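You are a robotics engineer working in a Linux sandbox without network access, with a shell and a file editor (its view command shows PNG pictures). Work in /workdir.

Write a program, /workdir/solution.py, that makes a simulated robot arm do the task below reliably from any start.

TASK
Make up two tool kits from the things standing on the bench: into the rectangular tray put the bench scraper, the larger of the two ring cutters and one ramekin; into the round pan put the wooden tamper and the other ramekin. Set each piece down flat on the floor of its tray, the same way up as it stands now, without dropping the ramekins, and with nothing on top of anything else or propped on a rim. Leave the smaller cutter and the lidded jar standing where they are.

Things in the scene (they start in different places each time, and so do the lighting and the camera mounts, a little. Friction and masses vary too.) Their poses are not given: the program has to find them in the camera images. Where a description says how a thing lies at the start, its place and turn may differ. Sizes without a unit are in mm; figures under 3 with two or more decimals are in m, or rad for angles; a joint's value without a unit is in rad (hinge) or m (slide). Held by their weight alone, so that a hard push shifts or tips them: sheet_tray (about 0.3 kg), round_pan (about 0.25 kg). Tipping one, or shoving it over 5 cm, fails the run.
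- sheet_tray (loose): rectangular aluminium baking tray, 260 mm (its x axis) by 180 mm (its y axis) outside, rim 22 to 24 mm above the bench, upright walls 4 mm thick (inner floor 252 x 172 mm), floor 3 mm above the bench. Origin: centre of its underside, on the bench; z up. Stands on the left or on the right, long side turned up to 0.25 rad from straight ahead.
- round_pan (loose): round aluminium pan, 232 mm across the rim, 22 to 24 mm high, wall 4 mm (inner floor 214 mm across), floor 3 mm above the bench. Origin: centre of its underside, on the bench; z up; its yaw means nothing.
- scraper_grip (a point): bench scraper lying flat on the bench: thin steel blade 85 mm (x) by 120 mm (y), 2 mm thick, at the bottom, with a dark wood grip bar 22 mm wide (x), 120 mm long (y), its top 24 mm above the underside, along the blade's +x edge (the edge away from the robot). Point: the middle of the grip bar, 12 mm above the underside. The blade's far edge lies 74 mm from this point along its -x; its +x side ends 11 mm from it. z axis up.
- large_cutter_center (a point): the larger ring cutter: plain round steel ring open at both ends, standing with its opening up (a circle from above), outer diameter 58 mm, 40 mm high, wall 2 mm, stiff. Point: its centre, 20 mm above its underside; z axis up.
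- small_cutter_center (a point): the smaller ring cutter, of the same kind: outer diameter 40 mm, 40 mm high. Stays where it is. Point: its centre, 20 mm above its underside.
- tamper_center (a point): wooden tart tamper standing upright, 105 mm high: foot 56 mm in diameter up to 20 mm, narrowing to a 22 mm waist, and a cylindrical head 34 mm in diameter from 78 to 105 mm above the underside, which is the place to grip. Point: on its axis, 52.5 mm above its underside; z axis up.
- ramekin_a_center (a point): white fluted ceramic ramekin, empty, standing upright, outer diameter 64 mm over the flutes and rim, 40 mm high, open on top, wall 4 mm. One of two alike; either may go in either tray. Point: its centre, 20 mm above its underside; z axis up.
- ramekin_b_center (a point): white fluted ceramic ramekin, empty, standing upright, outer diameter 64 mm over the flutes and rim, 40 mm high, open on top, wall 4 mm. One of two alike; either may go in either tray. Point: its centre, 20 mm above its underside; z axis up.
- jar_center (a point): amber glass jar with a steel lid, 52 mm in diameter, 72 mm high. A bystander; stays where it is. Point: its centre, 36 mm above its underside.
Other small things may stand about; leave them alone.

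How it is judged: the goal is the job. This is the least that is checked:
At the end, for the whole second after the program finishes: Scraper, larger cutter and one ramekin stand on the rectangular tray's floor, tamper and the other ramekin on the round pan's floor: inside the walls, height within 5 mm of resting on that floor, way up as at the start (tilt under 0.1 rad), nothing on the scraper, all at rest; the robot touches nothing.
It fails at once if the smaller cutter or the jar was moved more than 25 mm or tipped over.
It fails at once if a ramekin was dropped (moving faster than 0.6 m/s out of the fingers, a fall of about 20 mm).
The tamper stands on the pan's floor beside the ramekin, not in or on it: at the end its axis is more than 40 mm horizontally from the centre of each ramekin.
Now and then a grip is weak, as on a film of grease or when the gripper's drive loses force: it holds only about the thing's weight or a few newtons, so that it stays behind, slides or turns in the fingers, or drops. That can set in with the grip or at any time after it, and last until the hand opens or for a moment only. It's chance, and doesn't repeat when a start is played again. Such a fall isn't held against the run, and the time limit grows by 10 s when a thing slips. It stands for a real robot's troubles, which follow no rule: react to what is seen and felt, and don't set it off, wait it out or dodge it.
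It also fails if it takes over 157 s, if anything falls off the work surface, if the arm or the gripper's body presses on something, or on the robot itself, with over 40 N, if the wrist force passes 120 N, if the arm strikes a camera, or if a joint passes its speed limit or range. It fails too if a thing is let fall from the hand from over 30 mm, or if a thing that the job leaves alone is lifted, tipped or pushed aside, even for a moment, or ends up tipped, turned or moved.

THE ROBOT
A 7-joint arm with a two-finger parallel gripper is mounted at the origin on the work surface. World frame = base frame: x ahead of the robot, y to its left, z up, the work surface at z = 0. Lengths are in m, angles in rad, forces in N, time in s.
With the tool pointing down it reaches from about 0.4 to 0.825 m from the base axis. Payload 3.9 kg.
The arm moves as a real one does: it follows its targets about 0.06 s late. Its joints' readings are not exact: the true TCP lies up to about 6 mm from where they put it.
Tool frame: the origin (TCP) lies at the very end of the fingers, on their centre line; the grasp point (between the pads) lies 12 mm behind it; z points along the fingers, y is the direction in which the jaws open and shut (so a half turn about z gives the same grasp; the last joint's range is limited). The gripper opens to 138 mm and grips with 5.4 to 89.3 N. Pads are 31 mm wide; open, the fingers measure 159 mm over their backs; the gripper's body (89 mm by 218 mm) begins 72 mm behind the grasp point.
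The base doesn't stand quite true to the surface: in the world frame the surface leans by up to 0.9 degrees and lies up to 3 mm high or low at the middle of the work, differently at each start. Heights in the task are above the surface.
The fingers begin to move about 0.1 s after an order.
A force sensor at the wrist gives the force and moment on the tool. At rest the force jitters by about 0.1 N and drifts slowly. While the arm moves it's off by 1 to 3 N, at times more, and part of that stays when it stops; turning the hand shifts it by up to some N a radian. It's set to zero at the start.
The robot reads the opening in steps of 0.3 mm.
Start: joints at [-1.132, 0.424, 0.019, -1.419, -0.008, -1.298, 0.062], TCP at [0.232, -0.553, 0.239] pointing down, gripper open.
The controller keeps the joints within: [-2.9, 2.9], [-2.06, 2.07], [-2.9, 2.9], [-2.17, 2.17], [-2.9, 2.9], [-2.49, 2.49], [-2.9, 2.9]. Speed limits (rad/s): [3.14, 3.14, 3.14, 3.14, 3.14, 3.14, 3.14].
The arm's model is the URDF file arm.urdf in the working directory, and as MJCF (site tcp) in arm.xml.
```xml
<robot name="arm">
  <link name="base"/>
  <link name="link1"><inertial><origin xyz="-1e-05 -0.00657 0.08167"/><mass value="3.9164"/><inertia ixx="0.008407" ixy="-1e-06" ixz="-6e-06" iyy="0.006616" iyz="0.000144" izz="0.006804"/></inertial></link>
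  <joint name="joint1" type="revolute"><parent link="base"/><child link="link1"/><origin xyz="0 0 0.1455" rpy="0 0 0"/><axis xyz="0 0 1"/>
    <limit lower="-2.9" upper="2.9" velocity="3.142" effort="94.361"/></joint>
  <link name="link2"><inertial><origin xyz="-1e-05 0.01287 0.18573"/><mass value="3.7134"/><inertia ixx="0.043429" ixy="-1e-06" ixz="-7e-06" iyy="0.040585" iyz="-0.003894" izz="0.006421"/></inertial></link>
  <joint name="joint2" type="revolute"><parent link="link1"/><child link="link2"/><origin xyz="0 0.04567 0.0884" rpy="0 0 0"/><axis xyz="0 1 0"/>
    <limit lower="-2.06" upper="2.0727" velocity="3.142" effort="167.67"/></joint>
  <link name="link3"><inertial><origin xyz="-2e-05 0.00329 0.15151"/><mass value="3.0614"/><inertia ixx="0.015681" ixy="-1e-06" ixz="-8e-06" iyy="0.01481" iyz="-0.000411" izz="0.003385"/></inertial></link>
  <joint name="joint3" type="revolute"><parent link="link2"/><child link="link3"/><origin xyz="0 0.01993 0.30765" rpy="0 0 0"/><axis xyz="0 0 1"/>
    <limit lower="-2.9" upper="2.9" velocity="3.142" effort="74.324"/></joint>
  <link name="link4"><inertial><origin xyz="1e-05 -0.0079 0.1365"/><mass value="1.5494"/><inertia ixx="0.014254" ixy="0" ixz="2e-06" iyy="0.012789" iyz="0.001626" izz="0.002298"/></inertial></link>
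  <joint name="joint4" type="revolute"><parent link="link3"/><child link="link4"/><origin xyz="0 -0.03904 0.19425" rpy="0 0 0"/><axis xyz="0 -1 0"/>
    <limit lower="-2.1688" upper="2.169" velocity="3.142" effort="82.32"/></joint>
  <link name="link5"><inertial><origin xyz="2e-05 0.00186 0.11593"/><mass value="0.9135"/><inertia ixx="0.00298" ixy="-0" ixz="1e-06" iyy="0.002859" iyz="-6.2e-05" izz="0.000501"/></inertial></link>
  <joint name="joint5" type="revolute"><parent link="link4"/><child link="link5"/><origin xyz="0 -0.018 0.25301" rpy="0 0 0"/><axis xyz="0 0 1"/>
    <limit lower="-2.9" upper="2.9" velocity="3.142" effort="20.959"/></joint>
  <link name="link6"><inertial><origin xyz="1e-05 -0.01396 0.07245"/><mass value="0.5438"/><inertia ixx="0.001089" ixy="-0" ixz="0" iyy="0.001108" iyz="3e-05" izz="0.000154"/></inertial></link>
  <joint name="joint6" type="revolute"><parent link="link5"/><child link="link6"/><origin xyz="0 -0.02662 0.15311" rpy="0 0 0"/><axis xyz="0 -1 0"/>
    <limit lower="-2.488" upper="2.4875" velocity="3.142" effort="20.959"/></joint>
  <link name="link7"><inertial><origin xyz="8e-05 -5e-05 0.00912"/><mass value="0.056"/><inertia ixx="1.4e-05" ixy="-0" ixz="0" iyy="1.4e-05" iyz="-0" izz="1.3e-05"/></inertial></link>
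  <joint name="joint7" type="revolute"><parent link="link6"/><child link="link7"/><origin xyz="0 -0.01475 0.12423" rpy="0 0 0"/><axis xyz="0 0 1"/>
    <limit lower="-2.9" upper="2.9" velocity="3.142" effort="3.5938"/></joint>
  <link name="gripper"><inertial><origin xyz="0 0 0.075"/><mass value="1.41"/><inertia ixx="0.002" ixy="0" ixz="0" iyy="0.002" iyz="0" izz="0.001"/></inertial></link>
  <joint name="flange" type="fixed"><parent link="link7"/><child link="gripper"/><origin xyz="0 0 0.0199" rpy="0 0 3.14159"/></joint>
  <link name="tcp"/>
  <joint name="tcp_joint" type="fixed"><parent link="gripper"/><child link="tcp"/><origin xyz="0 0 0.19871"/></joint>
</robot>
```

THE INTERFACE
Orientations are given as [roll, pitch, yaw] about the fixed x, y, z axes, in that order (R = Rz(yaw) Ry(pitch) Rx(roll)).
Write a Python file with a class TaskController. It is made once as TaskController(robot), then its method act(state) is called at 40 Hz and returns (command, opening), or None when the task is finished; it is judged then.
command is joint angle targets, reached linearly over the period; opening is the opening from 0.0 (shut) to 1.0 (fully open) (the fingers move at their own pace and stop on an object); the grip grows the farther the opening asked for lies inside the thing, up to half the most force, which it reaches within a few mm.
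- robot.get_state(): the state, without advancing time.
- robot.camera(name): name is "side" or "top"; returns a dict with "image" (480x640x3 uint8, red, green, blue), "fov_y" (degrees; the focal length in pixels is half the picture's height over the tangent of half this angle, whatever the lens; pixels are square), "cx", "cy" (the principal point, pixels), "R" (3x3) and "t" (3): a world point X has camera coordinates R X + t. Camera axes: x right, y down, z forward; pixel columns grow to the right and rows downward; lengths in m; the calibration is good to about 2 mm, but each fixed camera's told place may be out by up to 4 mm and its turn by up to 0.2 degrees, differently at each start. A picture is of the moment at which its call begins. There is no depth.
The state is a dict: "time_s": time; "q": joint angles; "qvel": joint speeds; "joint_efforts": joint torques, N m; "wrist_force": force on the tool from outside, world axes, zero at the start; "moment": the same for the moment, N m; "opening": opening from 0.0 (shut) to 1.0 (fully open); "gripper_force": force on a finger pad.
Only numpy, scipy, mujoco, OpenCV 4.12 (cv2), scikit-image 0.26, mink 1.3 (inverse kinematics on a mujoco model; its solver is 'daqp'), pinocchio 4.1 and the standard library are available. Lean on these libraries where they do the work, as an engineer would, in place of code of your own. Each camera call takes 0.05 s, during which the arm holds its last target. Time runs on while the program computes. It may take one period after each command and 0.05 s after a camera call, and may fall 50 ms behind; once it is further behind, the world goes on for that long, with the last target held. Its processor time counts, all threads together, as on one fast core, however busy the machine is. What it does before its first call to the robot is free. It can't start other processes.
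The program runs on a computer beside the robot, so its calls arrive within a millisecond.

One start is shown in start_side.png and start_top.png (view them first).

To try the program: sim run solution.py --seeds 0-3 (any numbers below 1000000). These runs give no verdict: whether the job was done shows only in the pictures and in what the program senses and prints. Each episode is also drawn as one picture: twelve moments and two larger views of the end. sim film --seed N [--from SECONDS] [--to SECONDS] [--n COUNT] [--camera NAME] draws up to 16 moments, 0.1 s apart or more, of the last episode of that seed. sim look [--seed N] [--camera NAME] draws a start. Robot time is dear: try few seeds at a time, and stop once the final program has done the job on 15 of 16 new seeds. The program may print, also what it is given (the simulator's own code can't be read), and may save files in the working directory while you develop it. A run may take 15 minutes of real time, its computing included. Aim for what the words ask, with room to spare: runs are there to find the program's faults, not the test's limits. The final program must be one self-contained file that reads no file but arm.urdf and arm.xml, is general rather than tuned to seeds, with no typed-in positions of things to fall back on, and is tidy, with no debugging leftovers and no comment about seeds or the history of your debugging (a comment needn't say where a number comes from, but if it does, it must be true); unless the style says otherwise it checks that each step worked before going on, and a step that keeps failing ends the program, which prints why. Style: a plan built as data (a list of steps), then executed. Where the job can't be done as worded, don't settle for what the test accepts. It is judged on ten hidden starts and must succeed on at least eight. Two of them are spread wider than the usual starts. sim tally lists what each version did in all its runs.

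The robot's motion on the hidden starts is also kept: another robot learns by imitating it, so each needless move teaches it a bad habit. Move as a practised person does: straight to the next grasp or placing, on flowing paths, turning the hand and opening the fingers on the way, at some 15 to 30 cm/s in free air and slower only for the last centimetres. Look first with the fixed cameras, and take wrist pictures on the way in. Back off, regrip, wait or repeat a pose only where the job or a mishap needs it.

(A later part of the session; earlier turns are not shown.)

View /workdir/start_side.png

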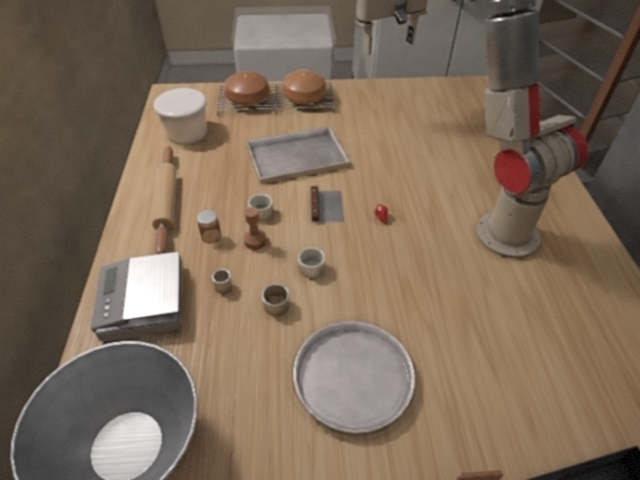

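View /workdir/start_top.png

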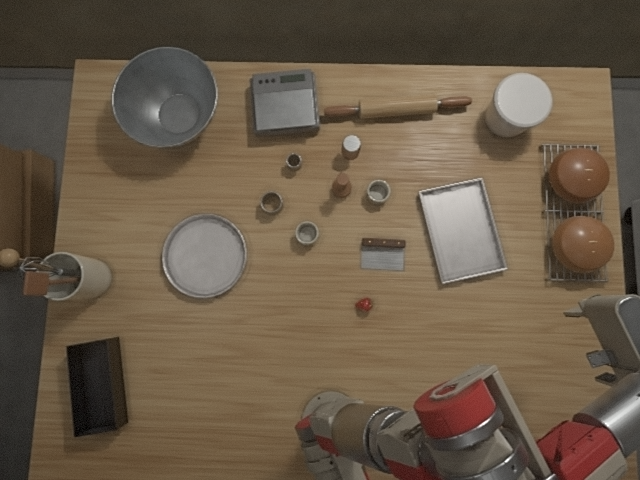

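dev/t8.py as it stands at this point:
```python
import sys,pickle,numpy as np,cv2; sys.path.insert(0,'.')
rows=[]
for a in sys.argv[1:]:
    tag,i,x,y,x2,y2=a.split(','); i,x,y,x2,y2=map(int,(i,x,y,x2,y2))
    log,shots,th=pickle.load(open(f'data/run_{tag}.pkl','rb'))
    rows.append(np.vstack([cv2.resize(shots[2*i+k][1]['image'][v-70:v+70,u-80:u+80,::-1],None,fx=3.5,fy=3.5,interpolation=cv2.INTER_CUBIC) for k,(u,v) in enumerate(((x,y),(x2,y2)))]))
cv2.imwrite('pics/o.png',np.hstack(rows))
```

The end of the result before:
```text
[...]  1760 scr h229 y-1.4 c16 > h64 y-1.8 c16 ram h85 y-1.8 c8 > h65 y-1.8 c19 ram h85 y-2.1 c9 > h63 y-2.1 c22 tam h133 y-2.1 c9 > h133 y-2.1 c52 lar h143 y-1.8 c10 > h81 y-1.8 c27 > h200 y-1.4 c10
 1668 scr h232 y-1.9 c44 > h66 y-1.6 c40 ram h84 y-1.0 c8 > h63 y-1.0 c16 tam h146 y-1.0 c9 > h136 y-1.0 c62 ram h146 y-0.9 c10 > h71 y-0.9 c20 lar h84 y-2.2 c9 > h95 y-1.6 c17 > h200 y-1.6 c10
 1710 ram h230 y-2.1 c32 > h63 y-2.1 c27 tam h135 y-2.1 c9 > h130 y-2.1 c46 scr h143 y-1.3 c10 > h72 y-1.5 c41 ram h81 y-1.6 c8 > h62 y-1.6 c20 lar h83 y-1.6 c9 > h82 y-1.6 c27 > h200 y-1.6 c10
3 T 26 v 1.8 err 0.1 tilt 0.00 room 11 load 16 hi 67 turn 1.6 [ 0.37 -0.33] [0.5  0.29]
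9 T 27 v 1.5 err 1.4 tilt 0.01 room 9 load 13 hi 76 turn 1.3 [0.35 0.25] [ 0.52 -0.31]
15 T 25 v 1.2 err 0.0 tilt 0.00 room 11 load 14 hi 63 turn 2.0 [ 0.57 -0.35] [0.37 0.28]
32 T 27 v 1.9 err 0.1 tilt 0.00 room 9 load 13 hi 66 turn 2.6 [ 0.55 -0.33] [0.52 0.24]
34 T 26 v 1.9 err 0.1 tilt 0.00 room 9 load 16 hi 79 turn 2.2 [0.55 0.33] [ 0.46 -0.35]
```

```bash
cd /workdir; cat > dev/fin.sh <<'E'
sim run solution.py --seeds $1 | tee dev/last.txt | grep -v -e "printed:" -e drawn; sim tally | tail -2
python - <<'P'
import re,cv2,numpy as np
fs=re.findall(r'picture: (\S+)',open('dev/last.txt').read()); rows=[]
for f in fs:
    im=cv2.imread(f)[675:]; r=np.hstack([im[90:350,90:520],im[90:450,730:1080][::1][:360]][:1]); 
    a=cv2.resize(im[100:340,95:515],None,fx=2,fy=2,interpolation=cv2.INTER_CUBIC); b=cv2.resize(im[90:450,740:1100],(480,480),interpolation=cv2.INTER_CUBIC)
    cv2.putText(a,f.split('_')[-1][:-4],(5,25),0,.9,(255,255,255),2); rows.append(np.hstack([a,b]))
cv2.imwrite('pics/o.png',np.vstack(rows))
P
E
sh dev/fin.sh 100-103
```

View /workdir/pics/o.png

```text
seed 100: ran (35.2 s, 1.27 s of it while the program computed)
  peaks (forces smoothed over 0.04 s; joint_speed as a share of its limit): {'wrist_N': 6.6, 'joint_speed': 0.38}
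    11.8 s: the grip on the scraper went weak.
    Both kits are made up.
seed 101: ran (32.17 s, 1.12 s of it while the program computed)
  peaks (forces smoothed over 0.04 s; joint_speed as a share of its limit): {'wrist_N': 9.06, 'joint_speed': 0.37}
    Both kits are made up.
seed 102: ran (33.9 s, 1.18 s of it while the program computed)
  peaks (forces smoothed over 0.04 s; joint_speed as a share of its limit): {'wrist_N': 7.21, 'joint_speed': 0.33}
    26.6 s: the grip on the ramekin went weak.
    Both kits are made up.
seed 103: ran (36.2 s, 1.27 s of it while the program computed)
  peaks (forces smoothed over 0.04 s; joint_speed as a share of its limit): {'wrist_N': 5.14, 'joint_speed': 0.37}
    5.3 s: the grip on the tamper went weak.
    Both kits are made up.
4 run
version 10, dev/logged.py: 1 runs, on seeds 10; peak wrist force 14 N, highest fall 15 mm, largest shift of a thing to be left alone 0 mm
version 11, solution.py as it stands: 4 runs, on seeds 100-103; peak wrist force 9 N, highest fall 0 mm, largest shift of a thing to be left alone 0 mm
```

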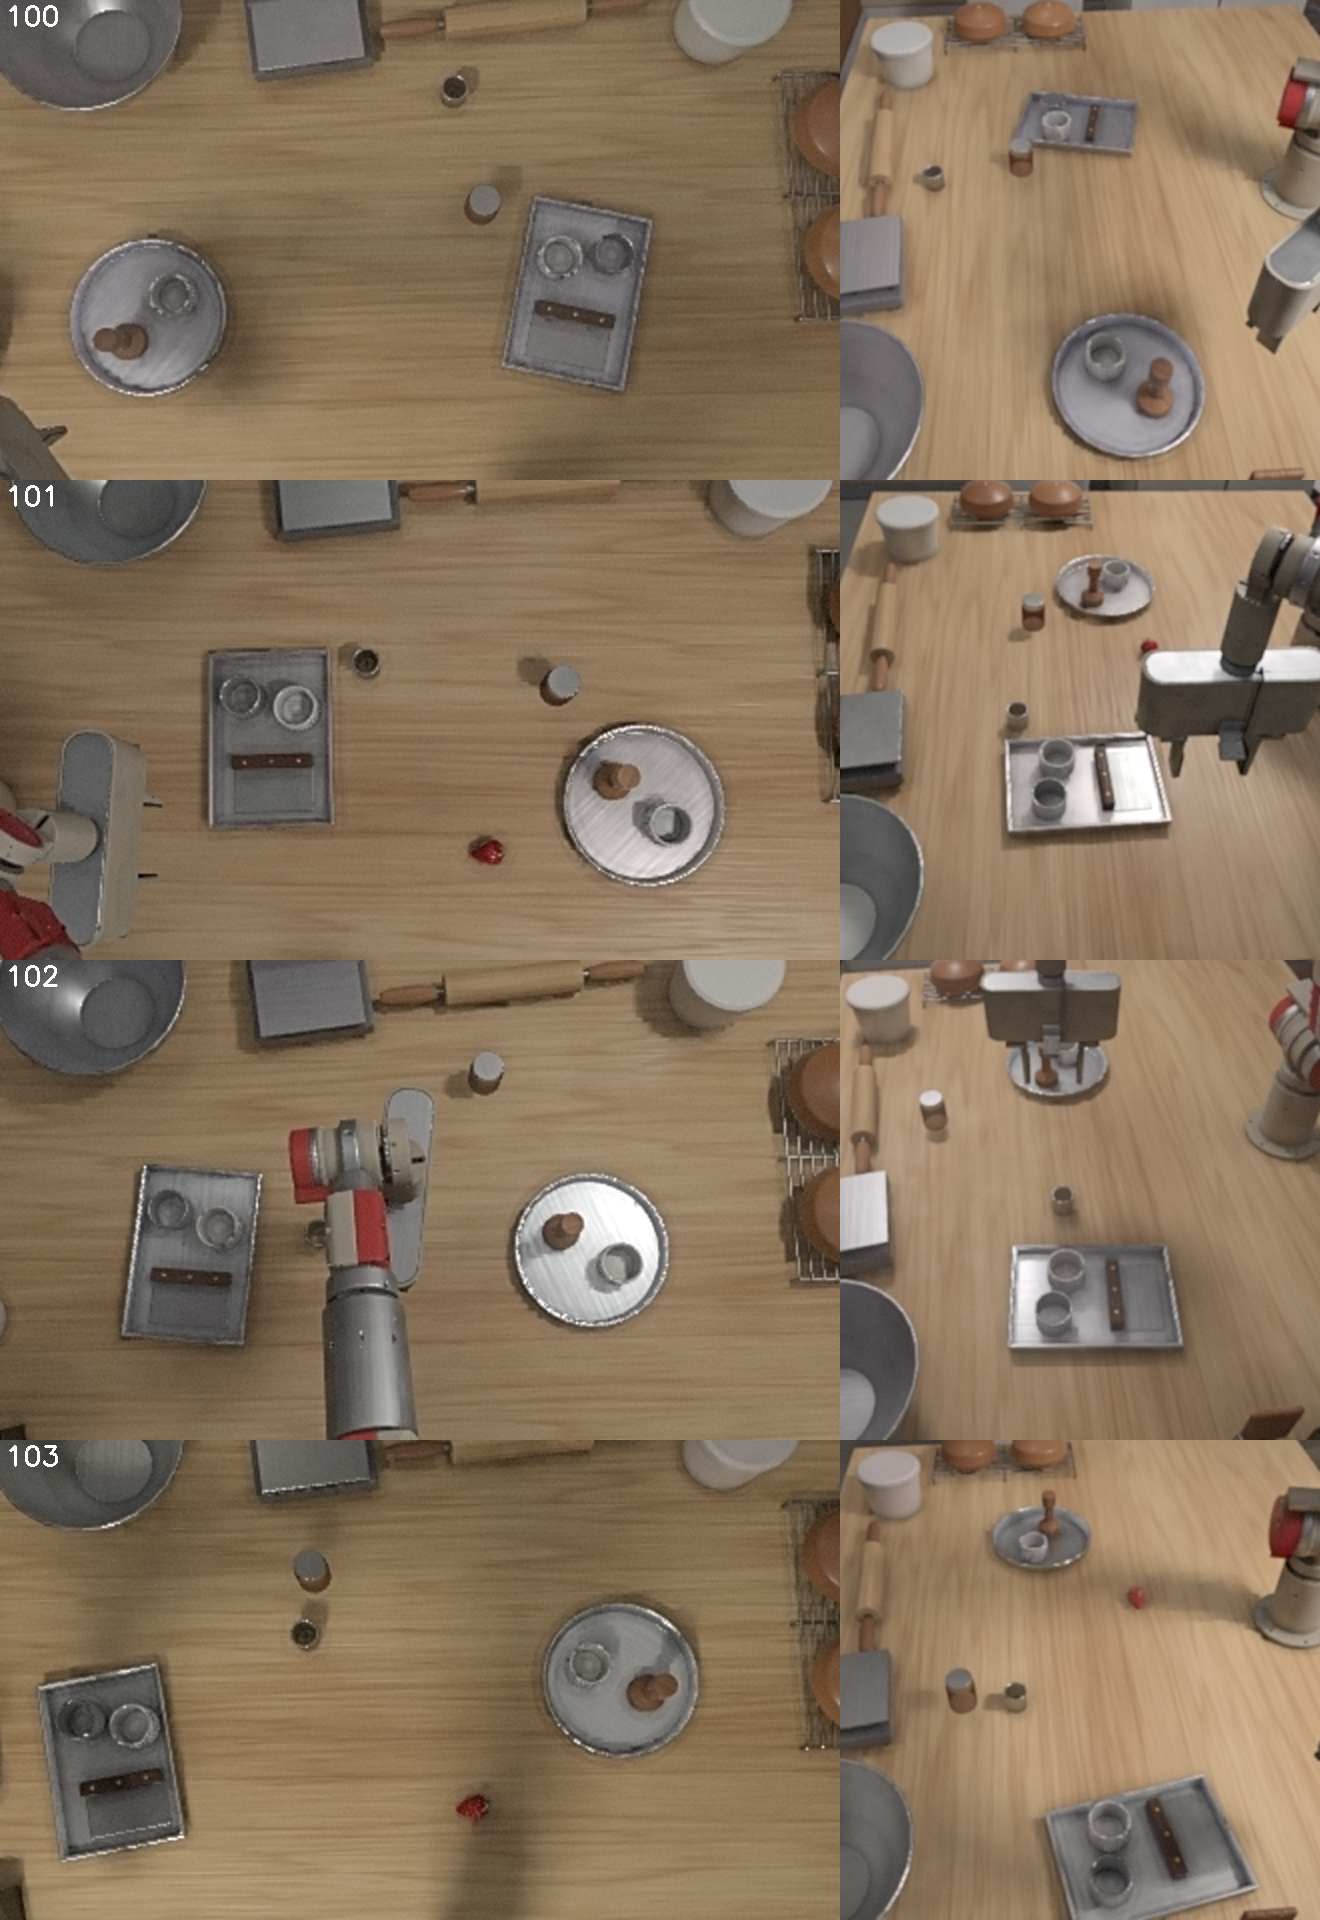

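```bash
cd /workdir; sim look --seed 100 --camera top; sh dev/fin.sh 104-107
```

View /workdir/pics/o.png

View /workdir/pics/look_100.png

```text
picture: /workdir/pics/look_3.png
seed 104: ran (34.2 s, 1.43 s of it while the program computed)
  peaks (forces smoothed over 0.04 s; joint_speed as a share of its limit): {'wrist_N': 6.9, 'joint_speed': 0.58}
    10.8 s: the grip on the tamper went weak.
    17.7 s: the grip on the ramekin went weak.
    Both kits are made up.
seed 105: ran (33.88 s, 0.98 s of it while the program computed)
  peaks (forces smoothed over 0.04 s; joint_speed as a share of its limit): {'wrist_N': 5.1, 'joint_speed': 0.51}
    Both kits are made up.
seed 106: ran (34.5 s, 1.35 s of it while the program computed)
  peaks (forces smoothed over 0.04 s; joint_speed as a share of its limit): {'wrist_N': 7.12, 'joint_speed': 0.46}
    5.3 s: the grip on the ramekin went weak.
    Both kits are made up.
seed 107: ran (32.82 s, 1.02 s of it while the program computed)
  peaks (forces smoothed over 0.04 s; joint_speed as a share of its limit): {'wrist_N': 7.71, 'joint_speed': 0.42}
    Both kits are made up.
4 run
version 10, dev/logged.py: 1 runs, on seeds 10; peak wrist force 14 N, highest fall 15 mm, largest shift of a thing to be left alone 0 mm
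version 11, solution.py as it stands: 8 runs, on seeds 100-107; peak wrist force 9 N, highest fall 0 mm, largest shift of a thing to be left alone 0 mm
```

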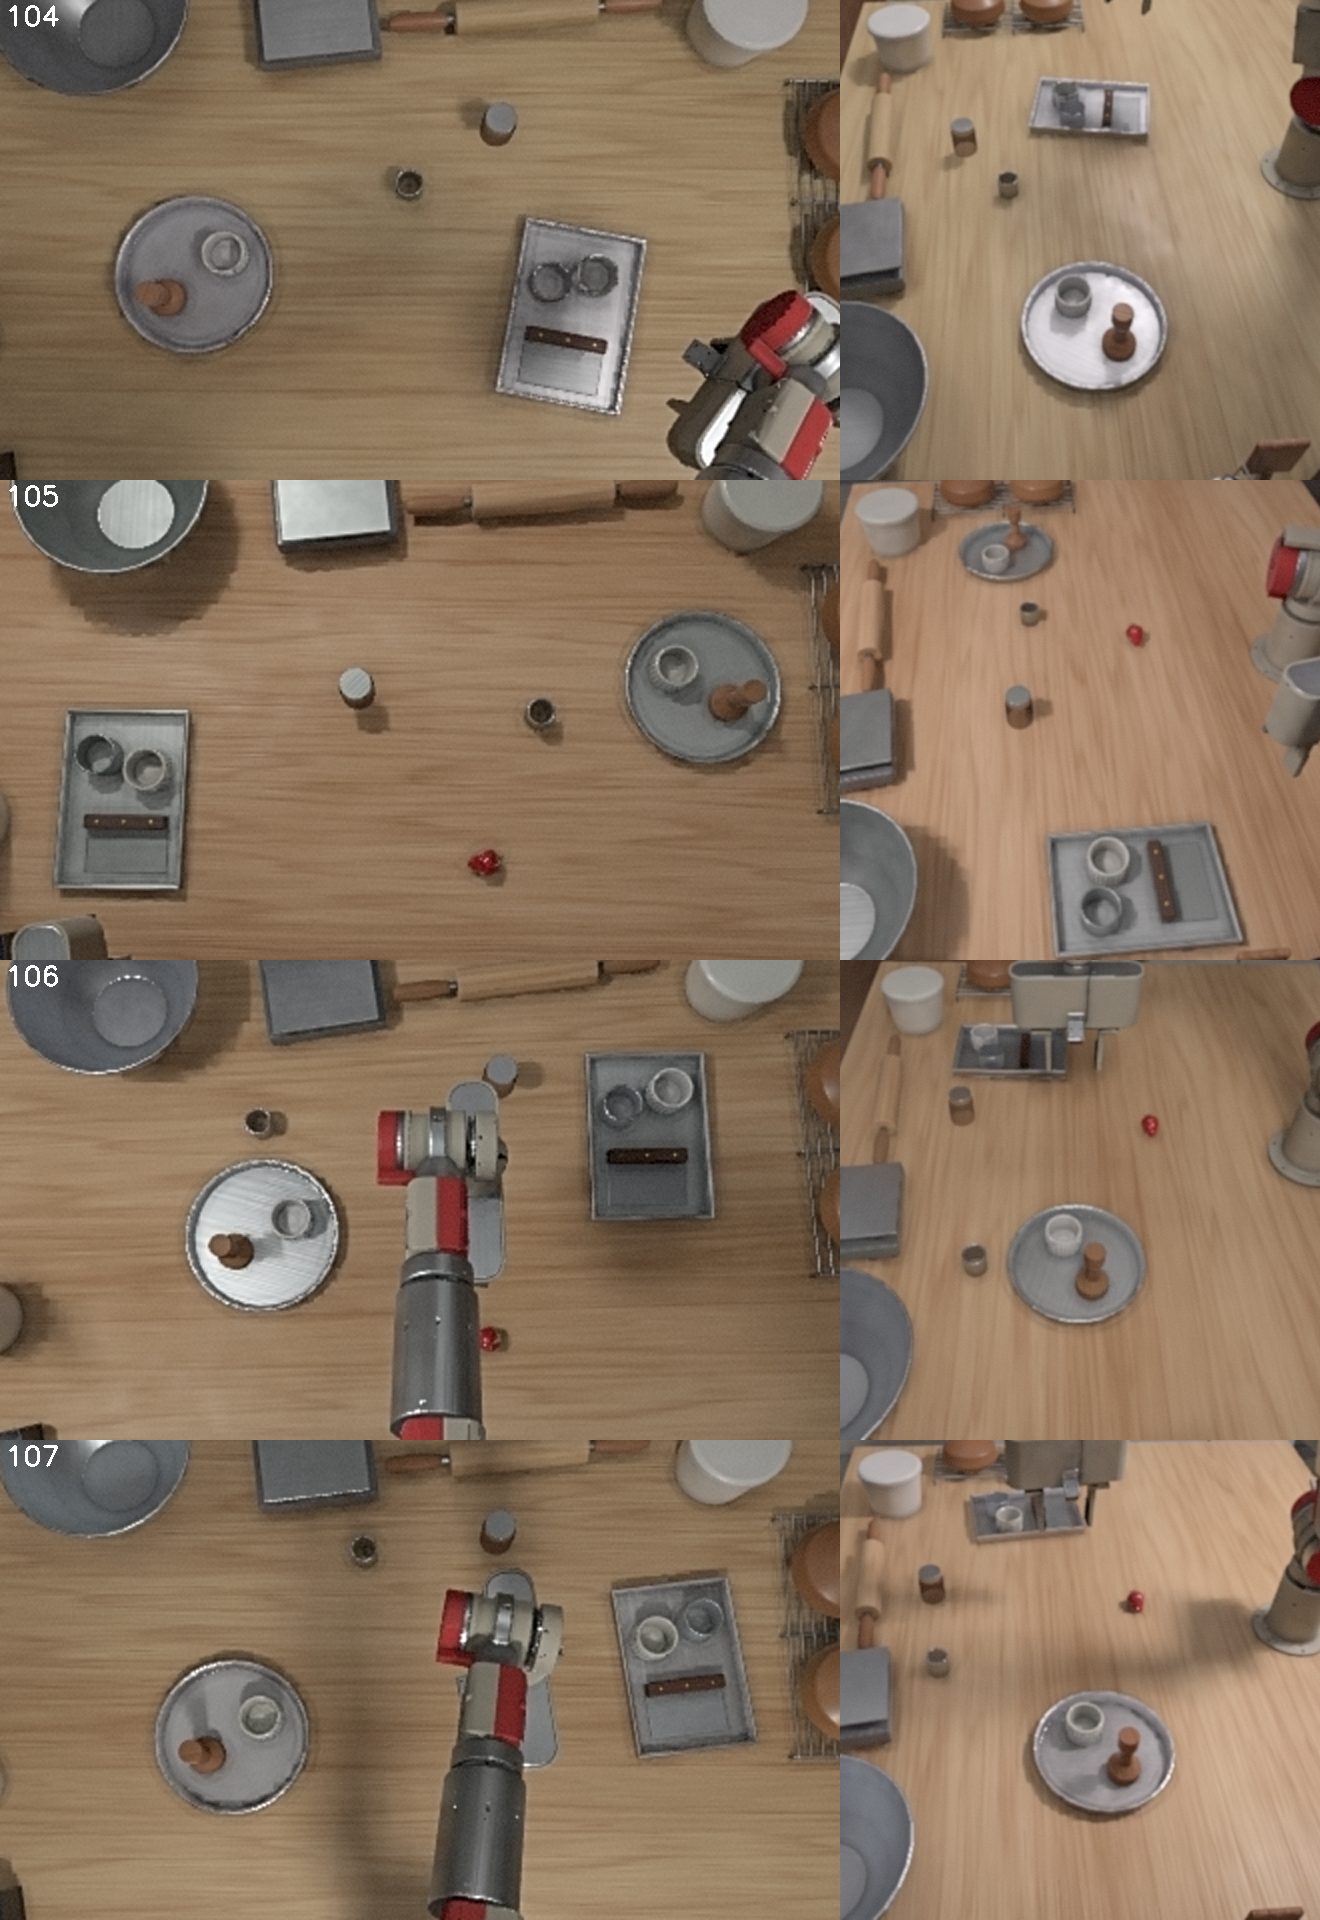

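```text
The path /workdir/pics/look_100.png does not exist. Please provide a valid path.
```

View /workdir/pics/look_3.png

```bash
cd /workdir; sh dev/fin.sh 108-111
```

View /workdir/pics/o.png

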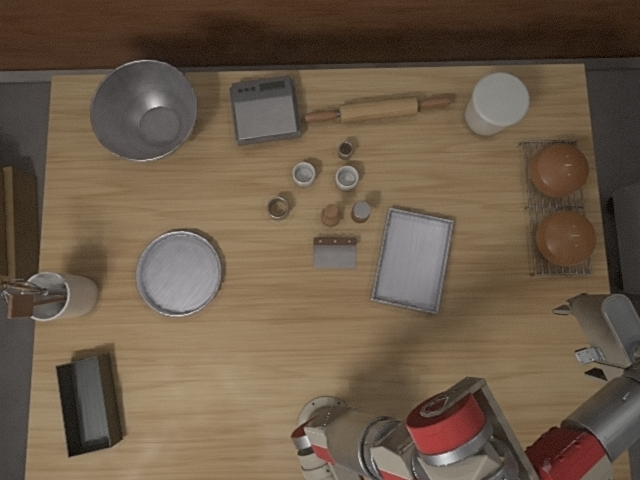

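```text
seed 108: ran (36.51 s, 1.16 s of it while the program computed)
  peaks (forces smoothed over 0.04 s; joint_speed as a share of its limit): {'wrist_N': 5.61, 'joint_speed': 0.25}
    23.6 s: the grip on the ramekin went weak.
    Both kits are made up.
seed 109: ran (34.15 s, 1.05 s of it while the program computed)
  peaks (forces smoothed over 0.04 s; joint_speed as a share of its limit): {'wrist_N': 7.79, 'joint_speed': 0.37}
    Both kits are made up.
seed 110: ran (32.83 s, 0.98 s of it while the program computed)
  peaks (forces smoothed over 0.04 s; joint_speed as a share of its limit): {'wrist_N': 9.91, 'joint_speed': 0.39}
    Both kits are made up.
seed 111: ran (33.56 s, 0.98 s of it while the program computed)
  peaks (forces smoothed over 0.04 s; joint_speed as a share of its limit): {'wrist_N': 7.58, 'joint_speed': 0.45}
    Both kits are made up.
4 run
version 10, dev/logged.py: 1 runs, on seeds 10; peak wrist force 14 N, highest fall 15 mm, largest shift of a thing to be left alone 0 mm
version 11, solution.py as it stands: 12 runs, on seeds 100-111; peak wrist force 10 N, highest fall 0 mm, largest shift of a thing to be left alone 0 mm
```

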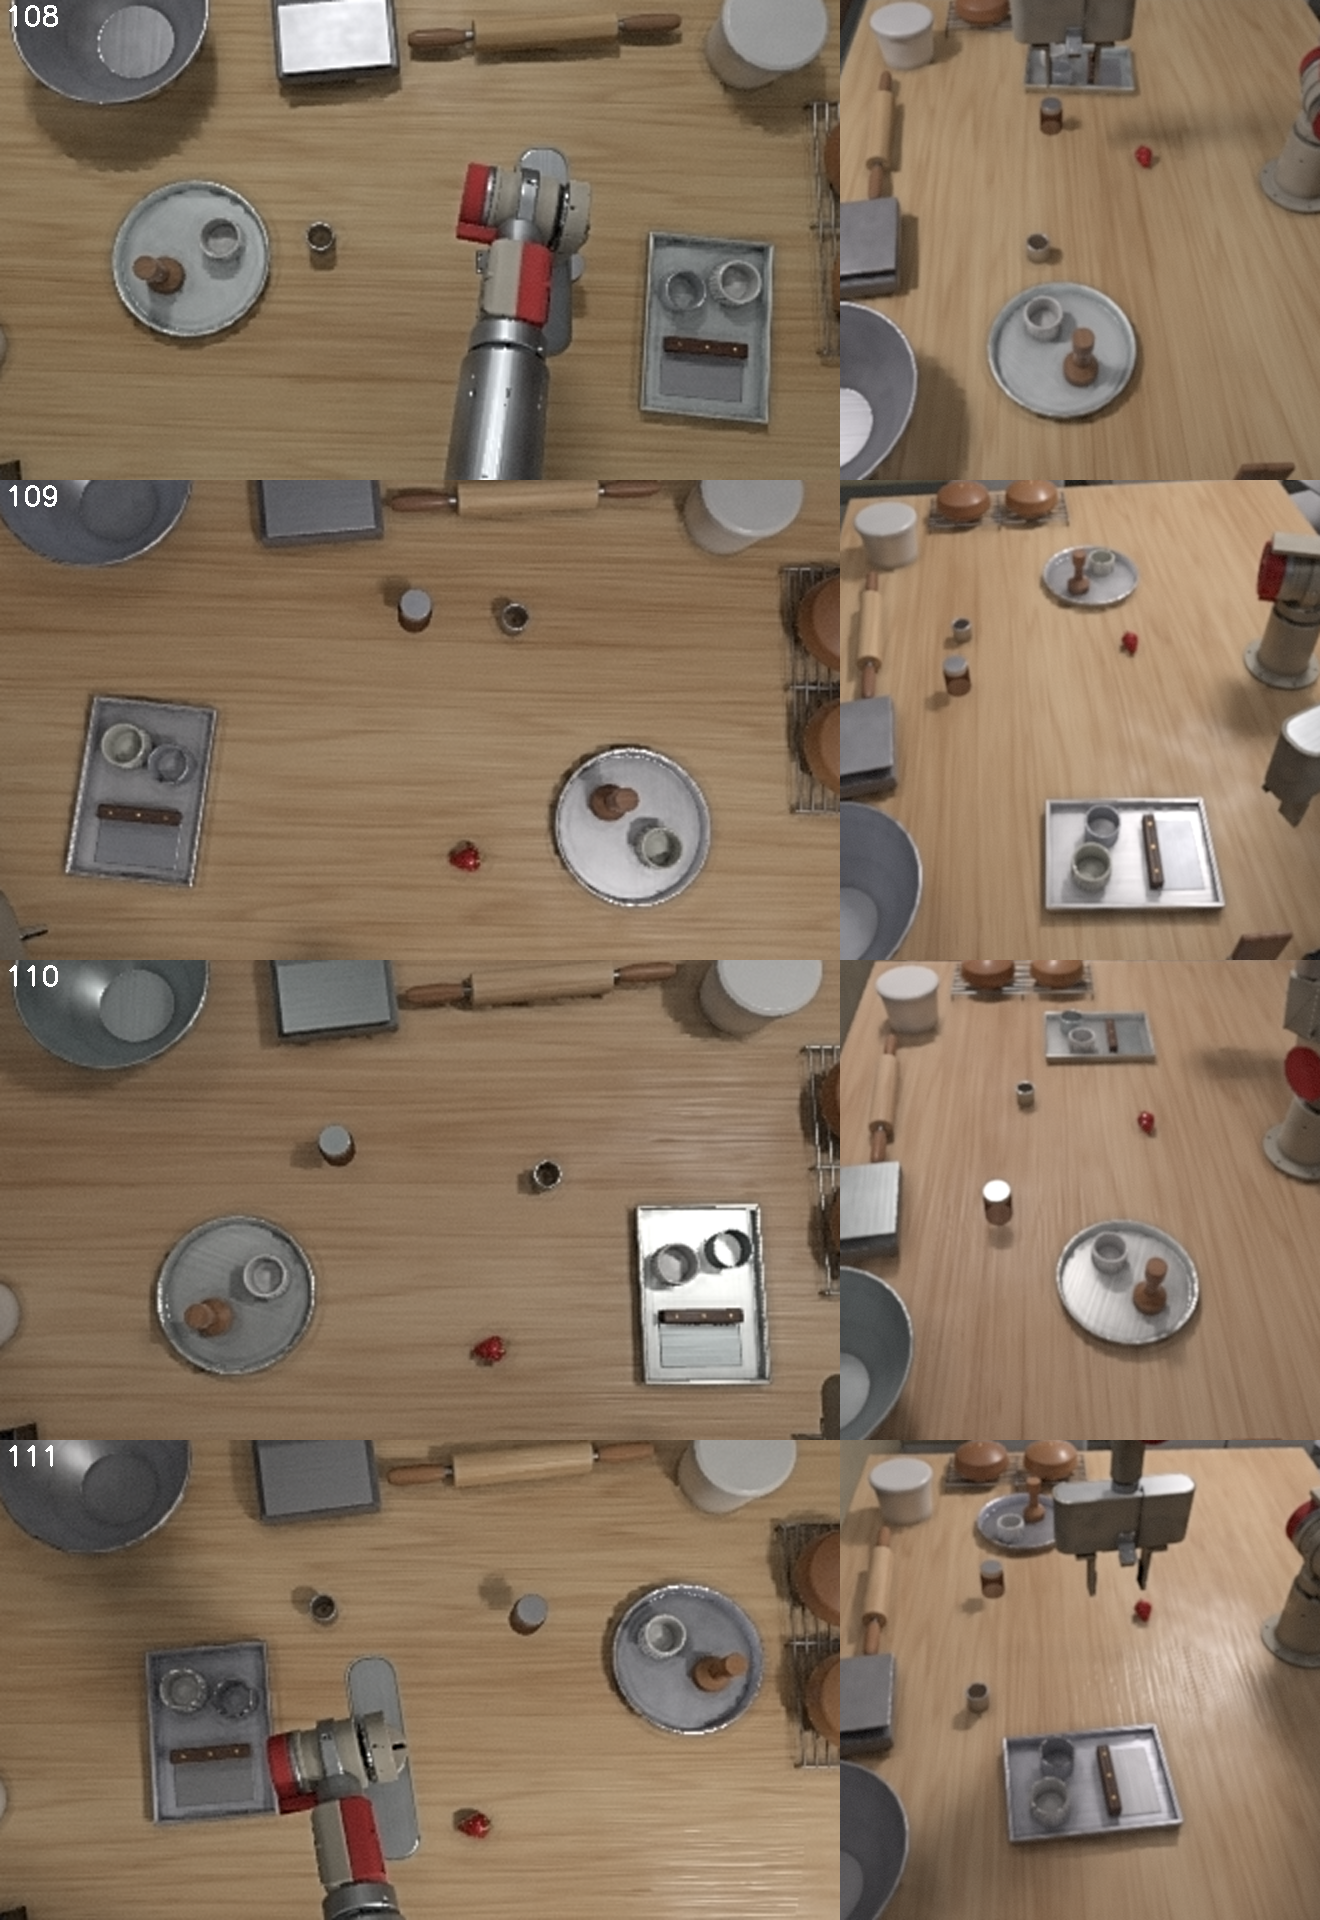

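```bash
cd /workdir; sh dev/fin.sh 112-115; sim tally; grep -n -i -E "seed|debug|print" solution.py; wc -l solution.py
```

View /workdir/pics/o.png

```text
seed 112: ran (34.19 s, 1.09 s of it while the program computed)
  peaks (forces smoothed over 0.04 s; joint_speed as a share of its limit): {'wrist_N': 7.22, 'joint_speed': 0.35}
    Both kits are made up.
seed 113: ran (34.49 s, 1.17 s of it while the program computed)
  peaks (forces smoothed over 0.04 s; joint_speed as a share of its limit): {'wrist_N': 5.32, 'joint_speed': 0.21}
    27.4 s: the grip on the large cutter went weak.
    Both kits are made up.
seed 114: ran (33.89 s, 0.99 s of it while the program computed)
  peaks (forces smoothed over 0.04 s; joint_speed as a share of its limit): {'wrist_N': 5.87, 'joint_speed': 0.39}
    Both kits are made up.
seed 115: ran (32.27 s, 1.04 s of it while the program computed)
  peaks (forces smoothed over 0.04 s; joint_speed as a share of its limit): {'wrist_N': 6.65, 'joint_speed': 0.41}
    Both kits are made up.
4 run
version 10, dev/logged.py: 1 runs, on seeds 10; peak wrist force 14 N, highest fall 15 mm, largest shift of a thing to be left alone 0 mm
version 11, solution.py as it stands: 16 runs, on seeds 100-115; peak wrist force 10 N, highest fall 0 mm, largest shift of a thing to be left alone 0 mm
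version 1, dev/capture.py: 24 runs, on seeds 0-23; peak wrist force 3 N, highest fall 0 mm, largest shift of a thing to be left alone 0 mm
version 2, dev/probe.py: 1 runs, on seeds 0; peak wrist force 44 N, highest fall 0 mm, largest shift of a thing to be left alone 0 mm
version 3, dev/probe.py: 1 runs, on seeds 0; peak wrist force 13 N, highest fall 0 mm, largest shift of a thing to be left alone 0 mm
version 4, dev/logged.py: 2 runs, on seeds 0-1; peak wrist force 8 N, highest fall 0 mm, largest shift of a thing to be left alone 0 mm
version 5, dev/logged.py: 2 runs, on seeds 2-3; peak wrist force 16 N, highest fall 22 mm, largest shift of a thing to be left alone 11 mm
version 6, dev/logged.py: 4 runs, on seeds 2-5; peak wrist force 9 N, highest fall 0 mm, largest shift of a thing to be left alone 0 mm
version 7, dev/logged.py: 1 runs, on seeds 8; peak wrist force 6 N, highest fall 20 mm, largest shift of a thing to be left alone 0 mm
version 8, dev/logged.py: 2 runs, on seeds 9-10; peak wrist force 42 N, highest fall 38 mm, largest shift of a thing to be left alone 0 mm
version 9, dev/logged.py: 1 runs, on seeds 10; peak wrist force 7 N, highest fall 18 mm, largest shift of a thing to be left alone 0 mm
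version 10, dev/logged.py: 1 runs, on seeds 10; peak wrist force 14 N, highest fall 15 mm, largest shift of a thing to be left alone 0 mm
version 11, solution.py as it stands: 16 runs, on seeds 100-115; peak wrist force 10 N, highest fall 0 mm, largest shift of a thing to be left alone 0 mm
112:    footprint: Outline      # its z is the thing's height
117:    solids: tuple = ()      # (outline, disc radius) pairs, if the footprint is not a fair solid
178:        return self.kind.footprint.distance(turned(xy - self.xy, -self.yaw))
182:        solids = self.kind.solids or ((self.kind.footprint, self.kind.footprint.radius),)
188:        rows = self.kind.footprint.discs(-0.005)
392:        height = kind.footprint.z / 2
404:        heights = np.array([thing.kind.footprint.z for thing in self.things]) / 2
438:        standing = np.all([thing.distance(points) > 0.012 + 0.4 * thing.kind.footprint.z for thing in self.things], 0)
577:        offset = (0.064 if outer else 0.044, outward * (TRAY_RIM.half_y - WALL - 0.017 - kind.footprint.radius))
657:            reach = piece.kind.footprint.extent + 0.01
661:                hindrance[piece, other] = [4 * (there.distance(way).min() < reach) * there.kind.footprint.z
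708:    """The piece's footprint in the frame of the hand that holds it."""
709:    load = piece.kind.footprint._replace(z=piece.z - grasp[2])
772:    discs = np.vstack([obstacles(scene, scene.things), [*lost.xy, 0.08, lost.kind.footprint.z]])
883:                    print(f'{self.state["time_s"]:.1f} s: {mishap}.')
885:            print('Both kits are made up.')
887:            print(f'Giving up: {impasse}.')
1038:            if self.hand()[2] - FLOOR > kind.footprint.z + 0.004:
1060 solution.py
```

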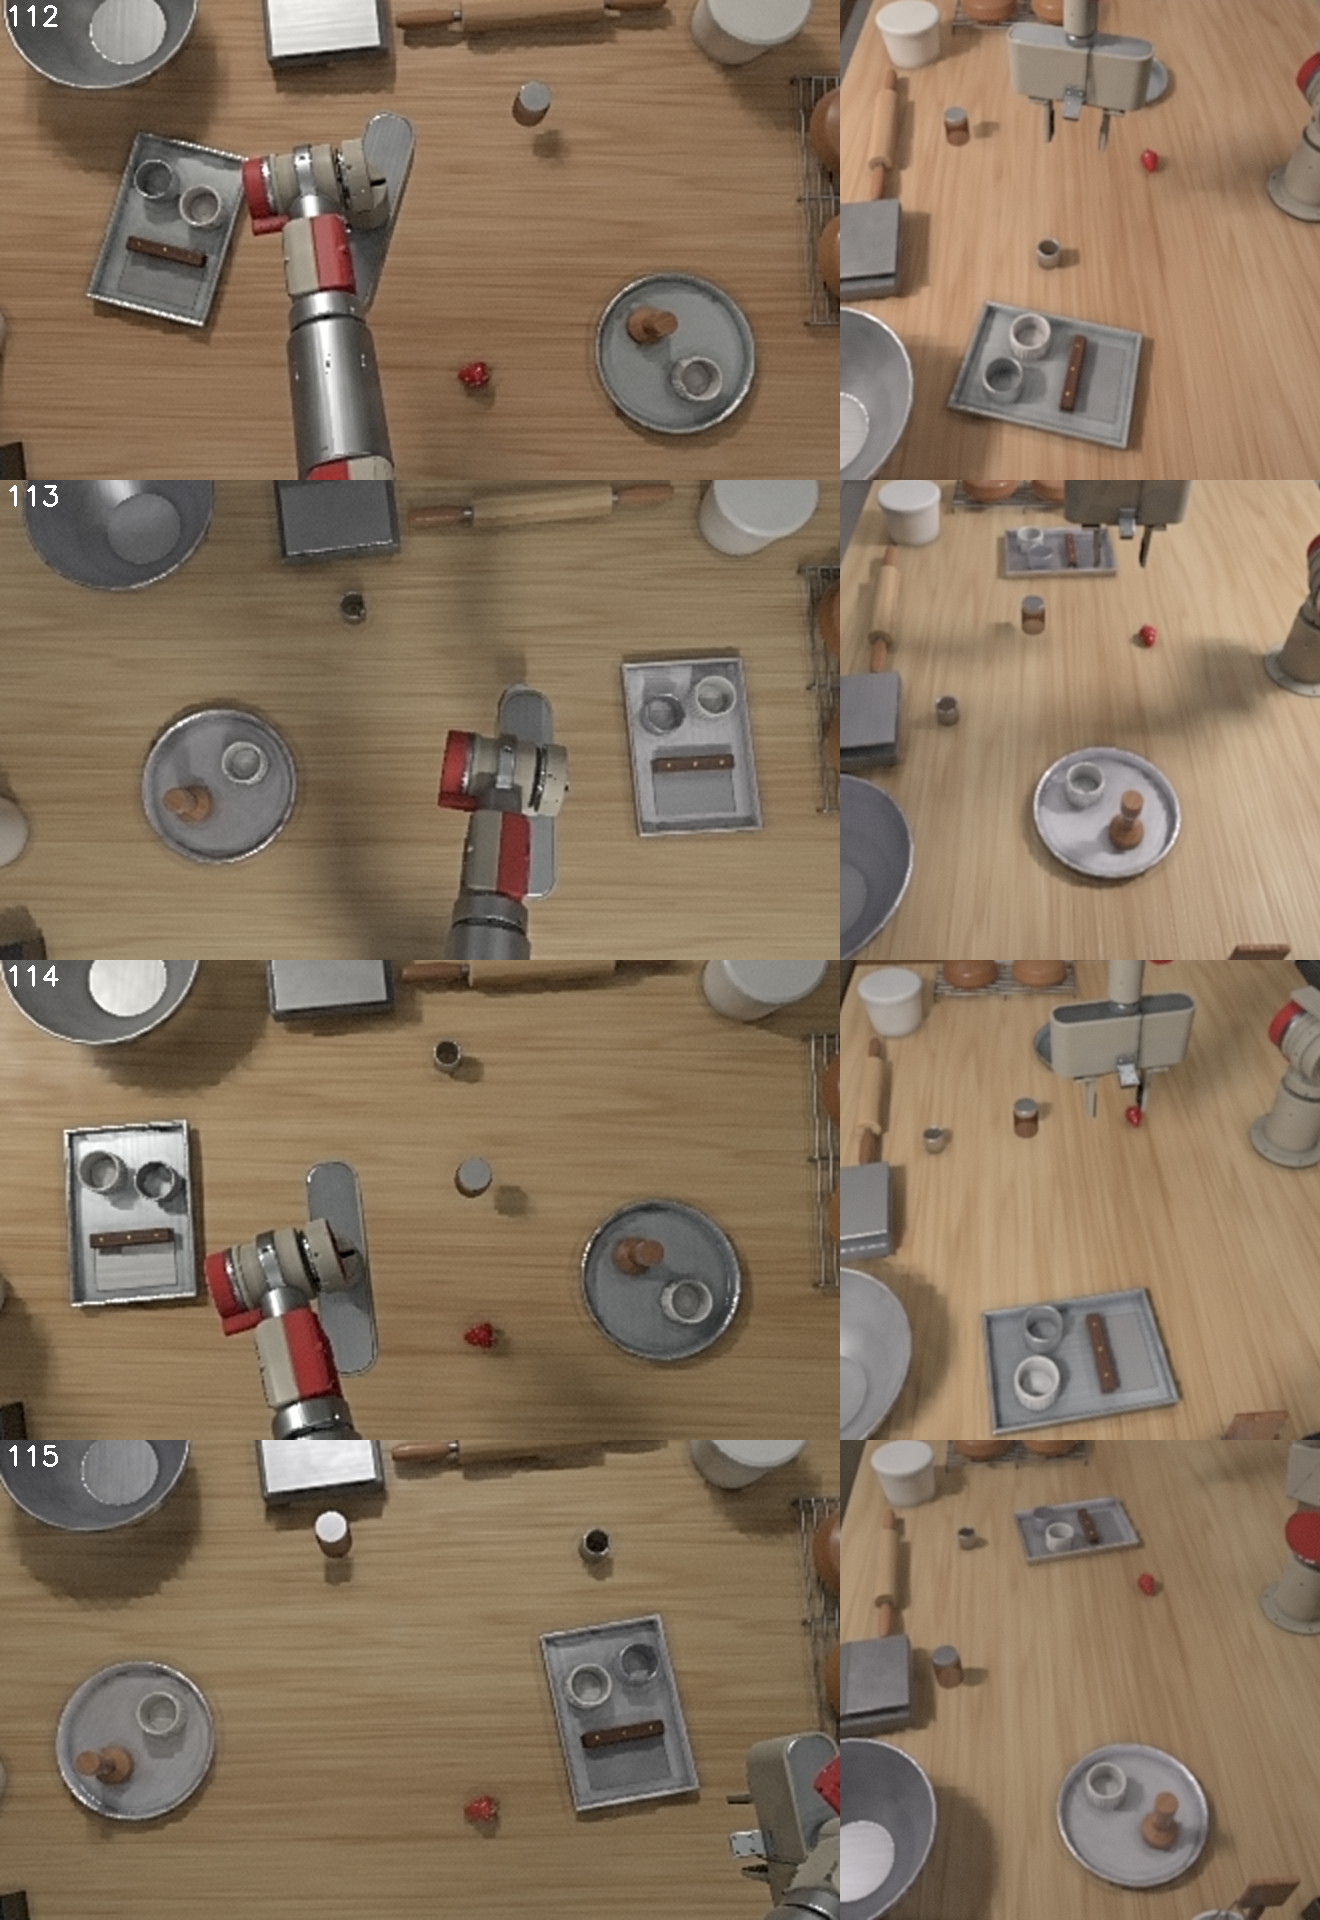

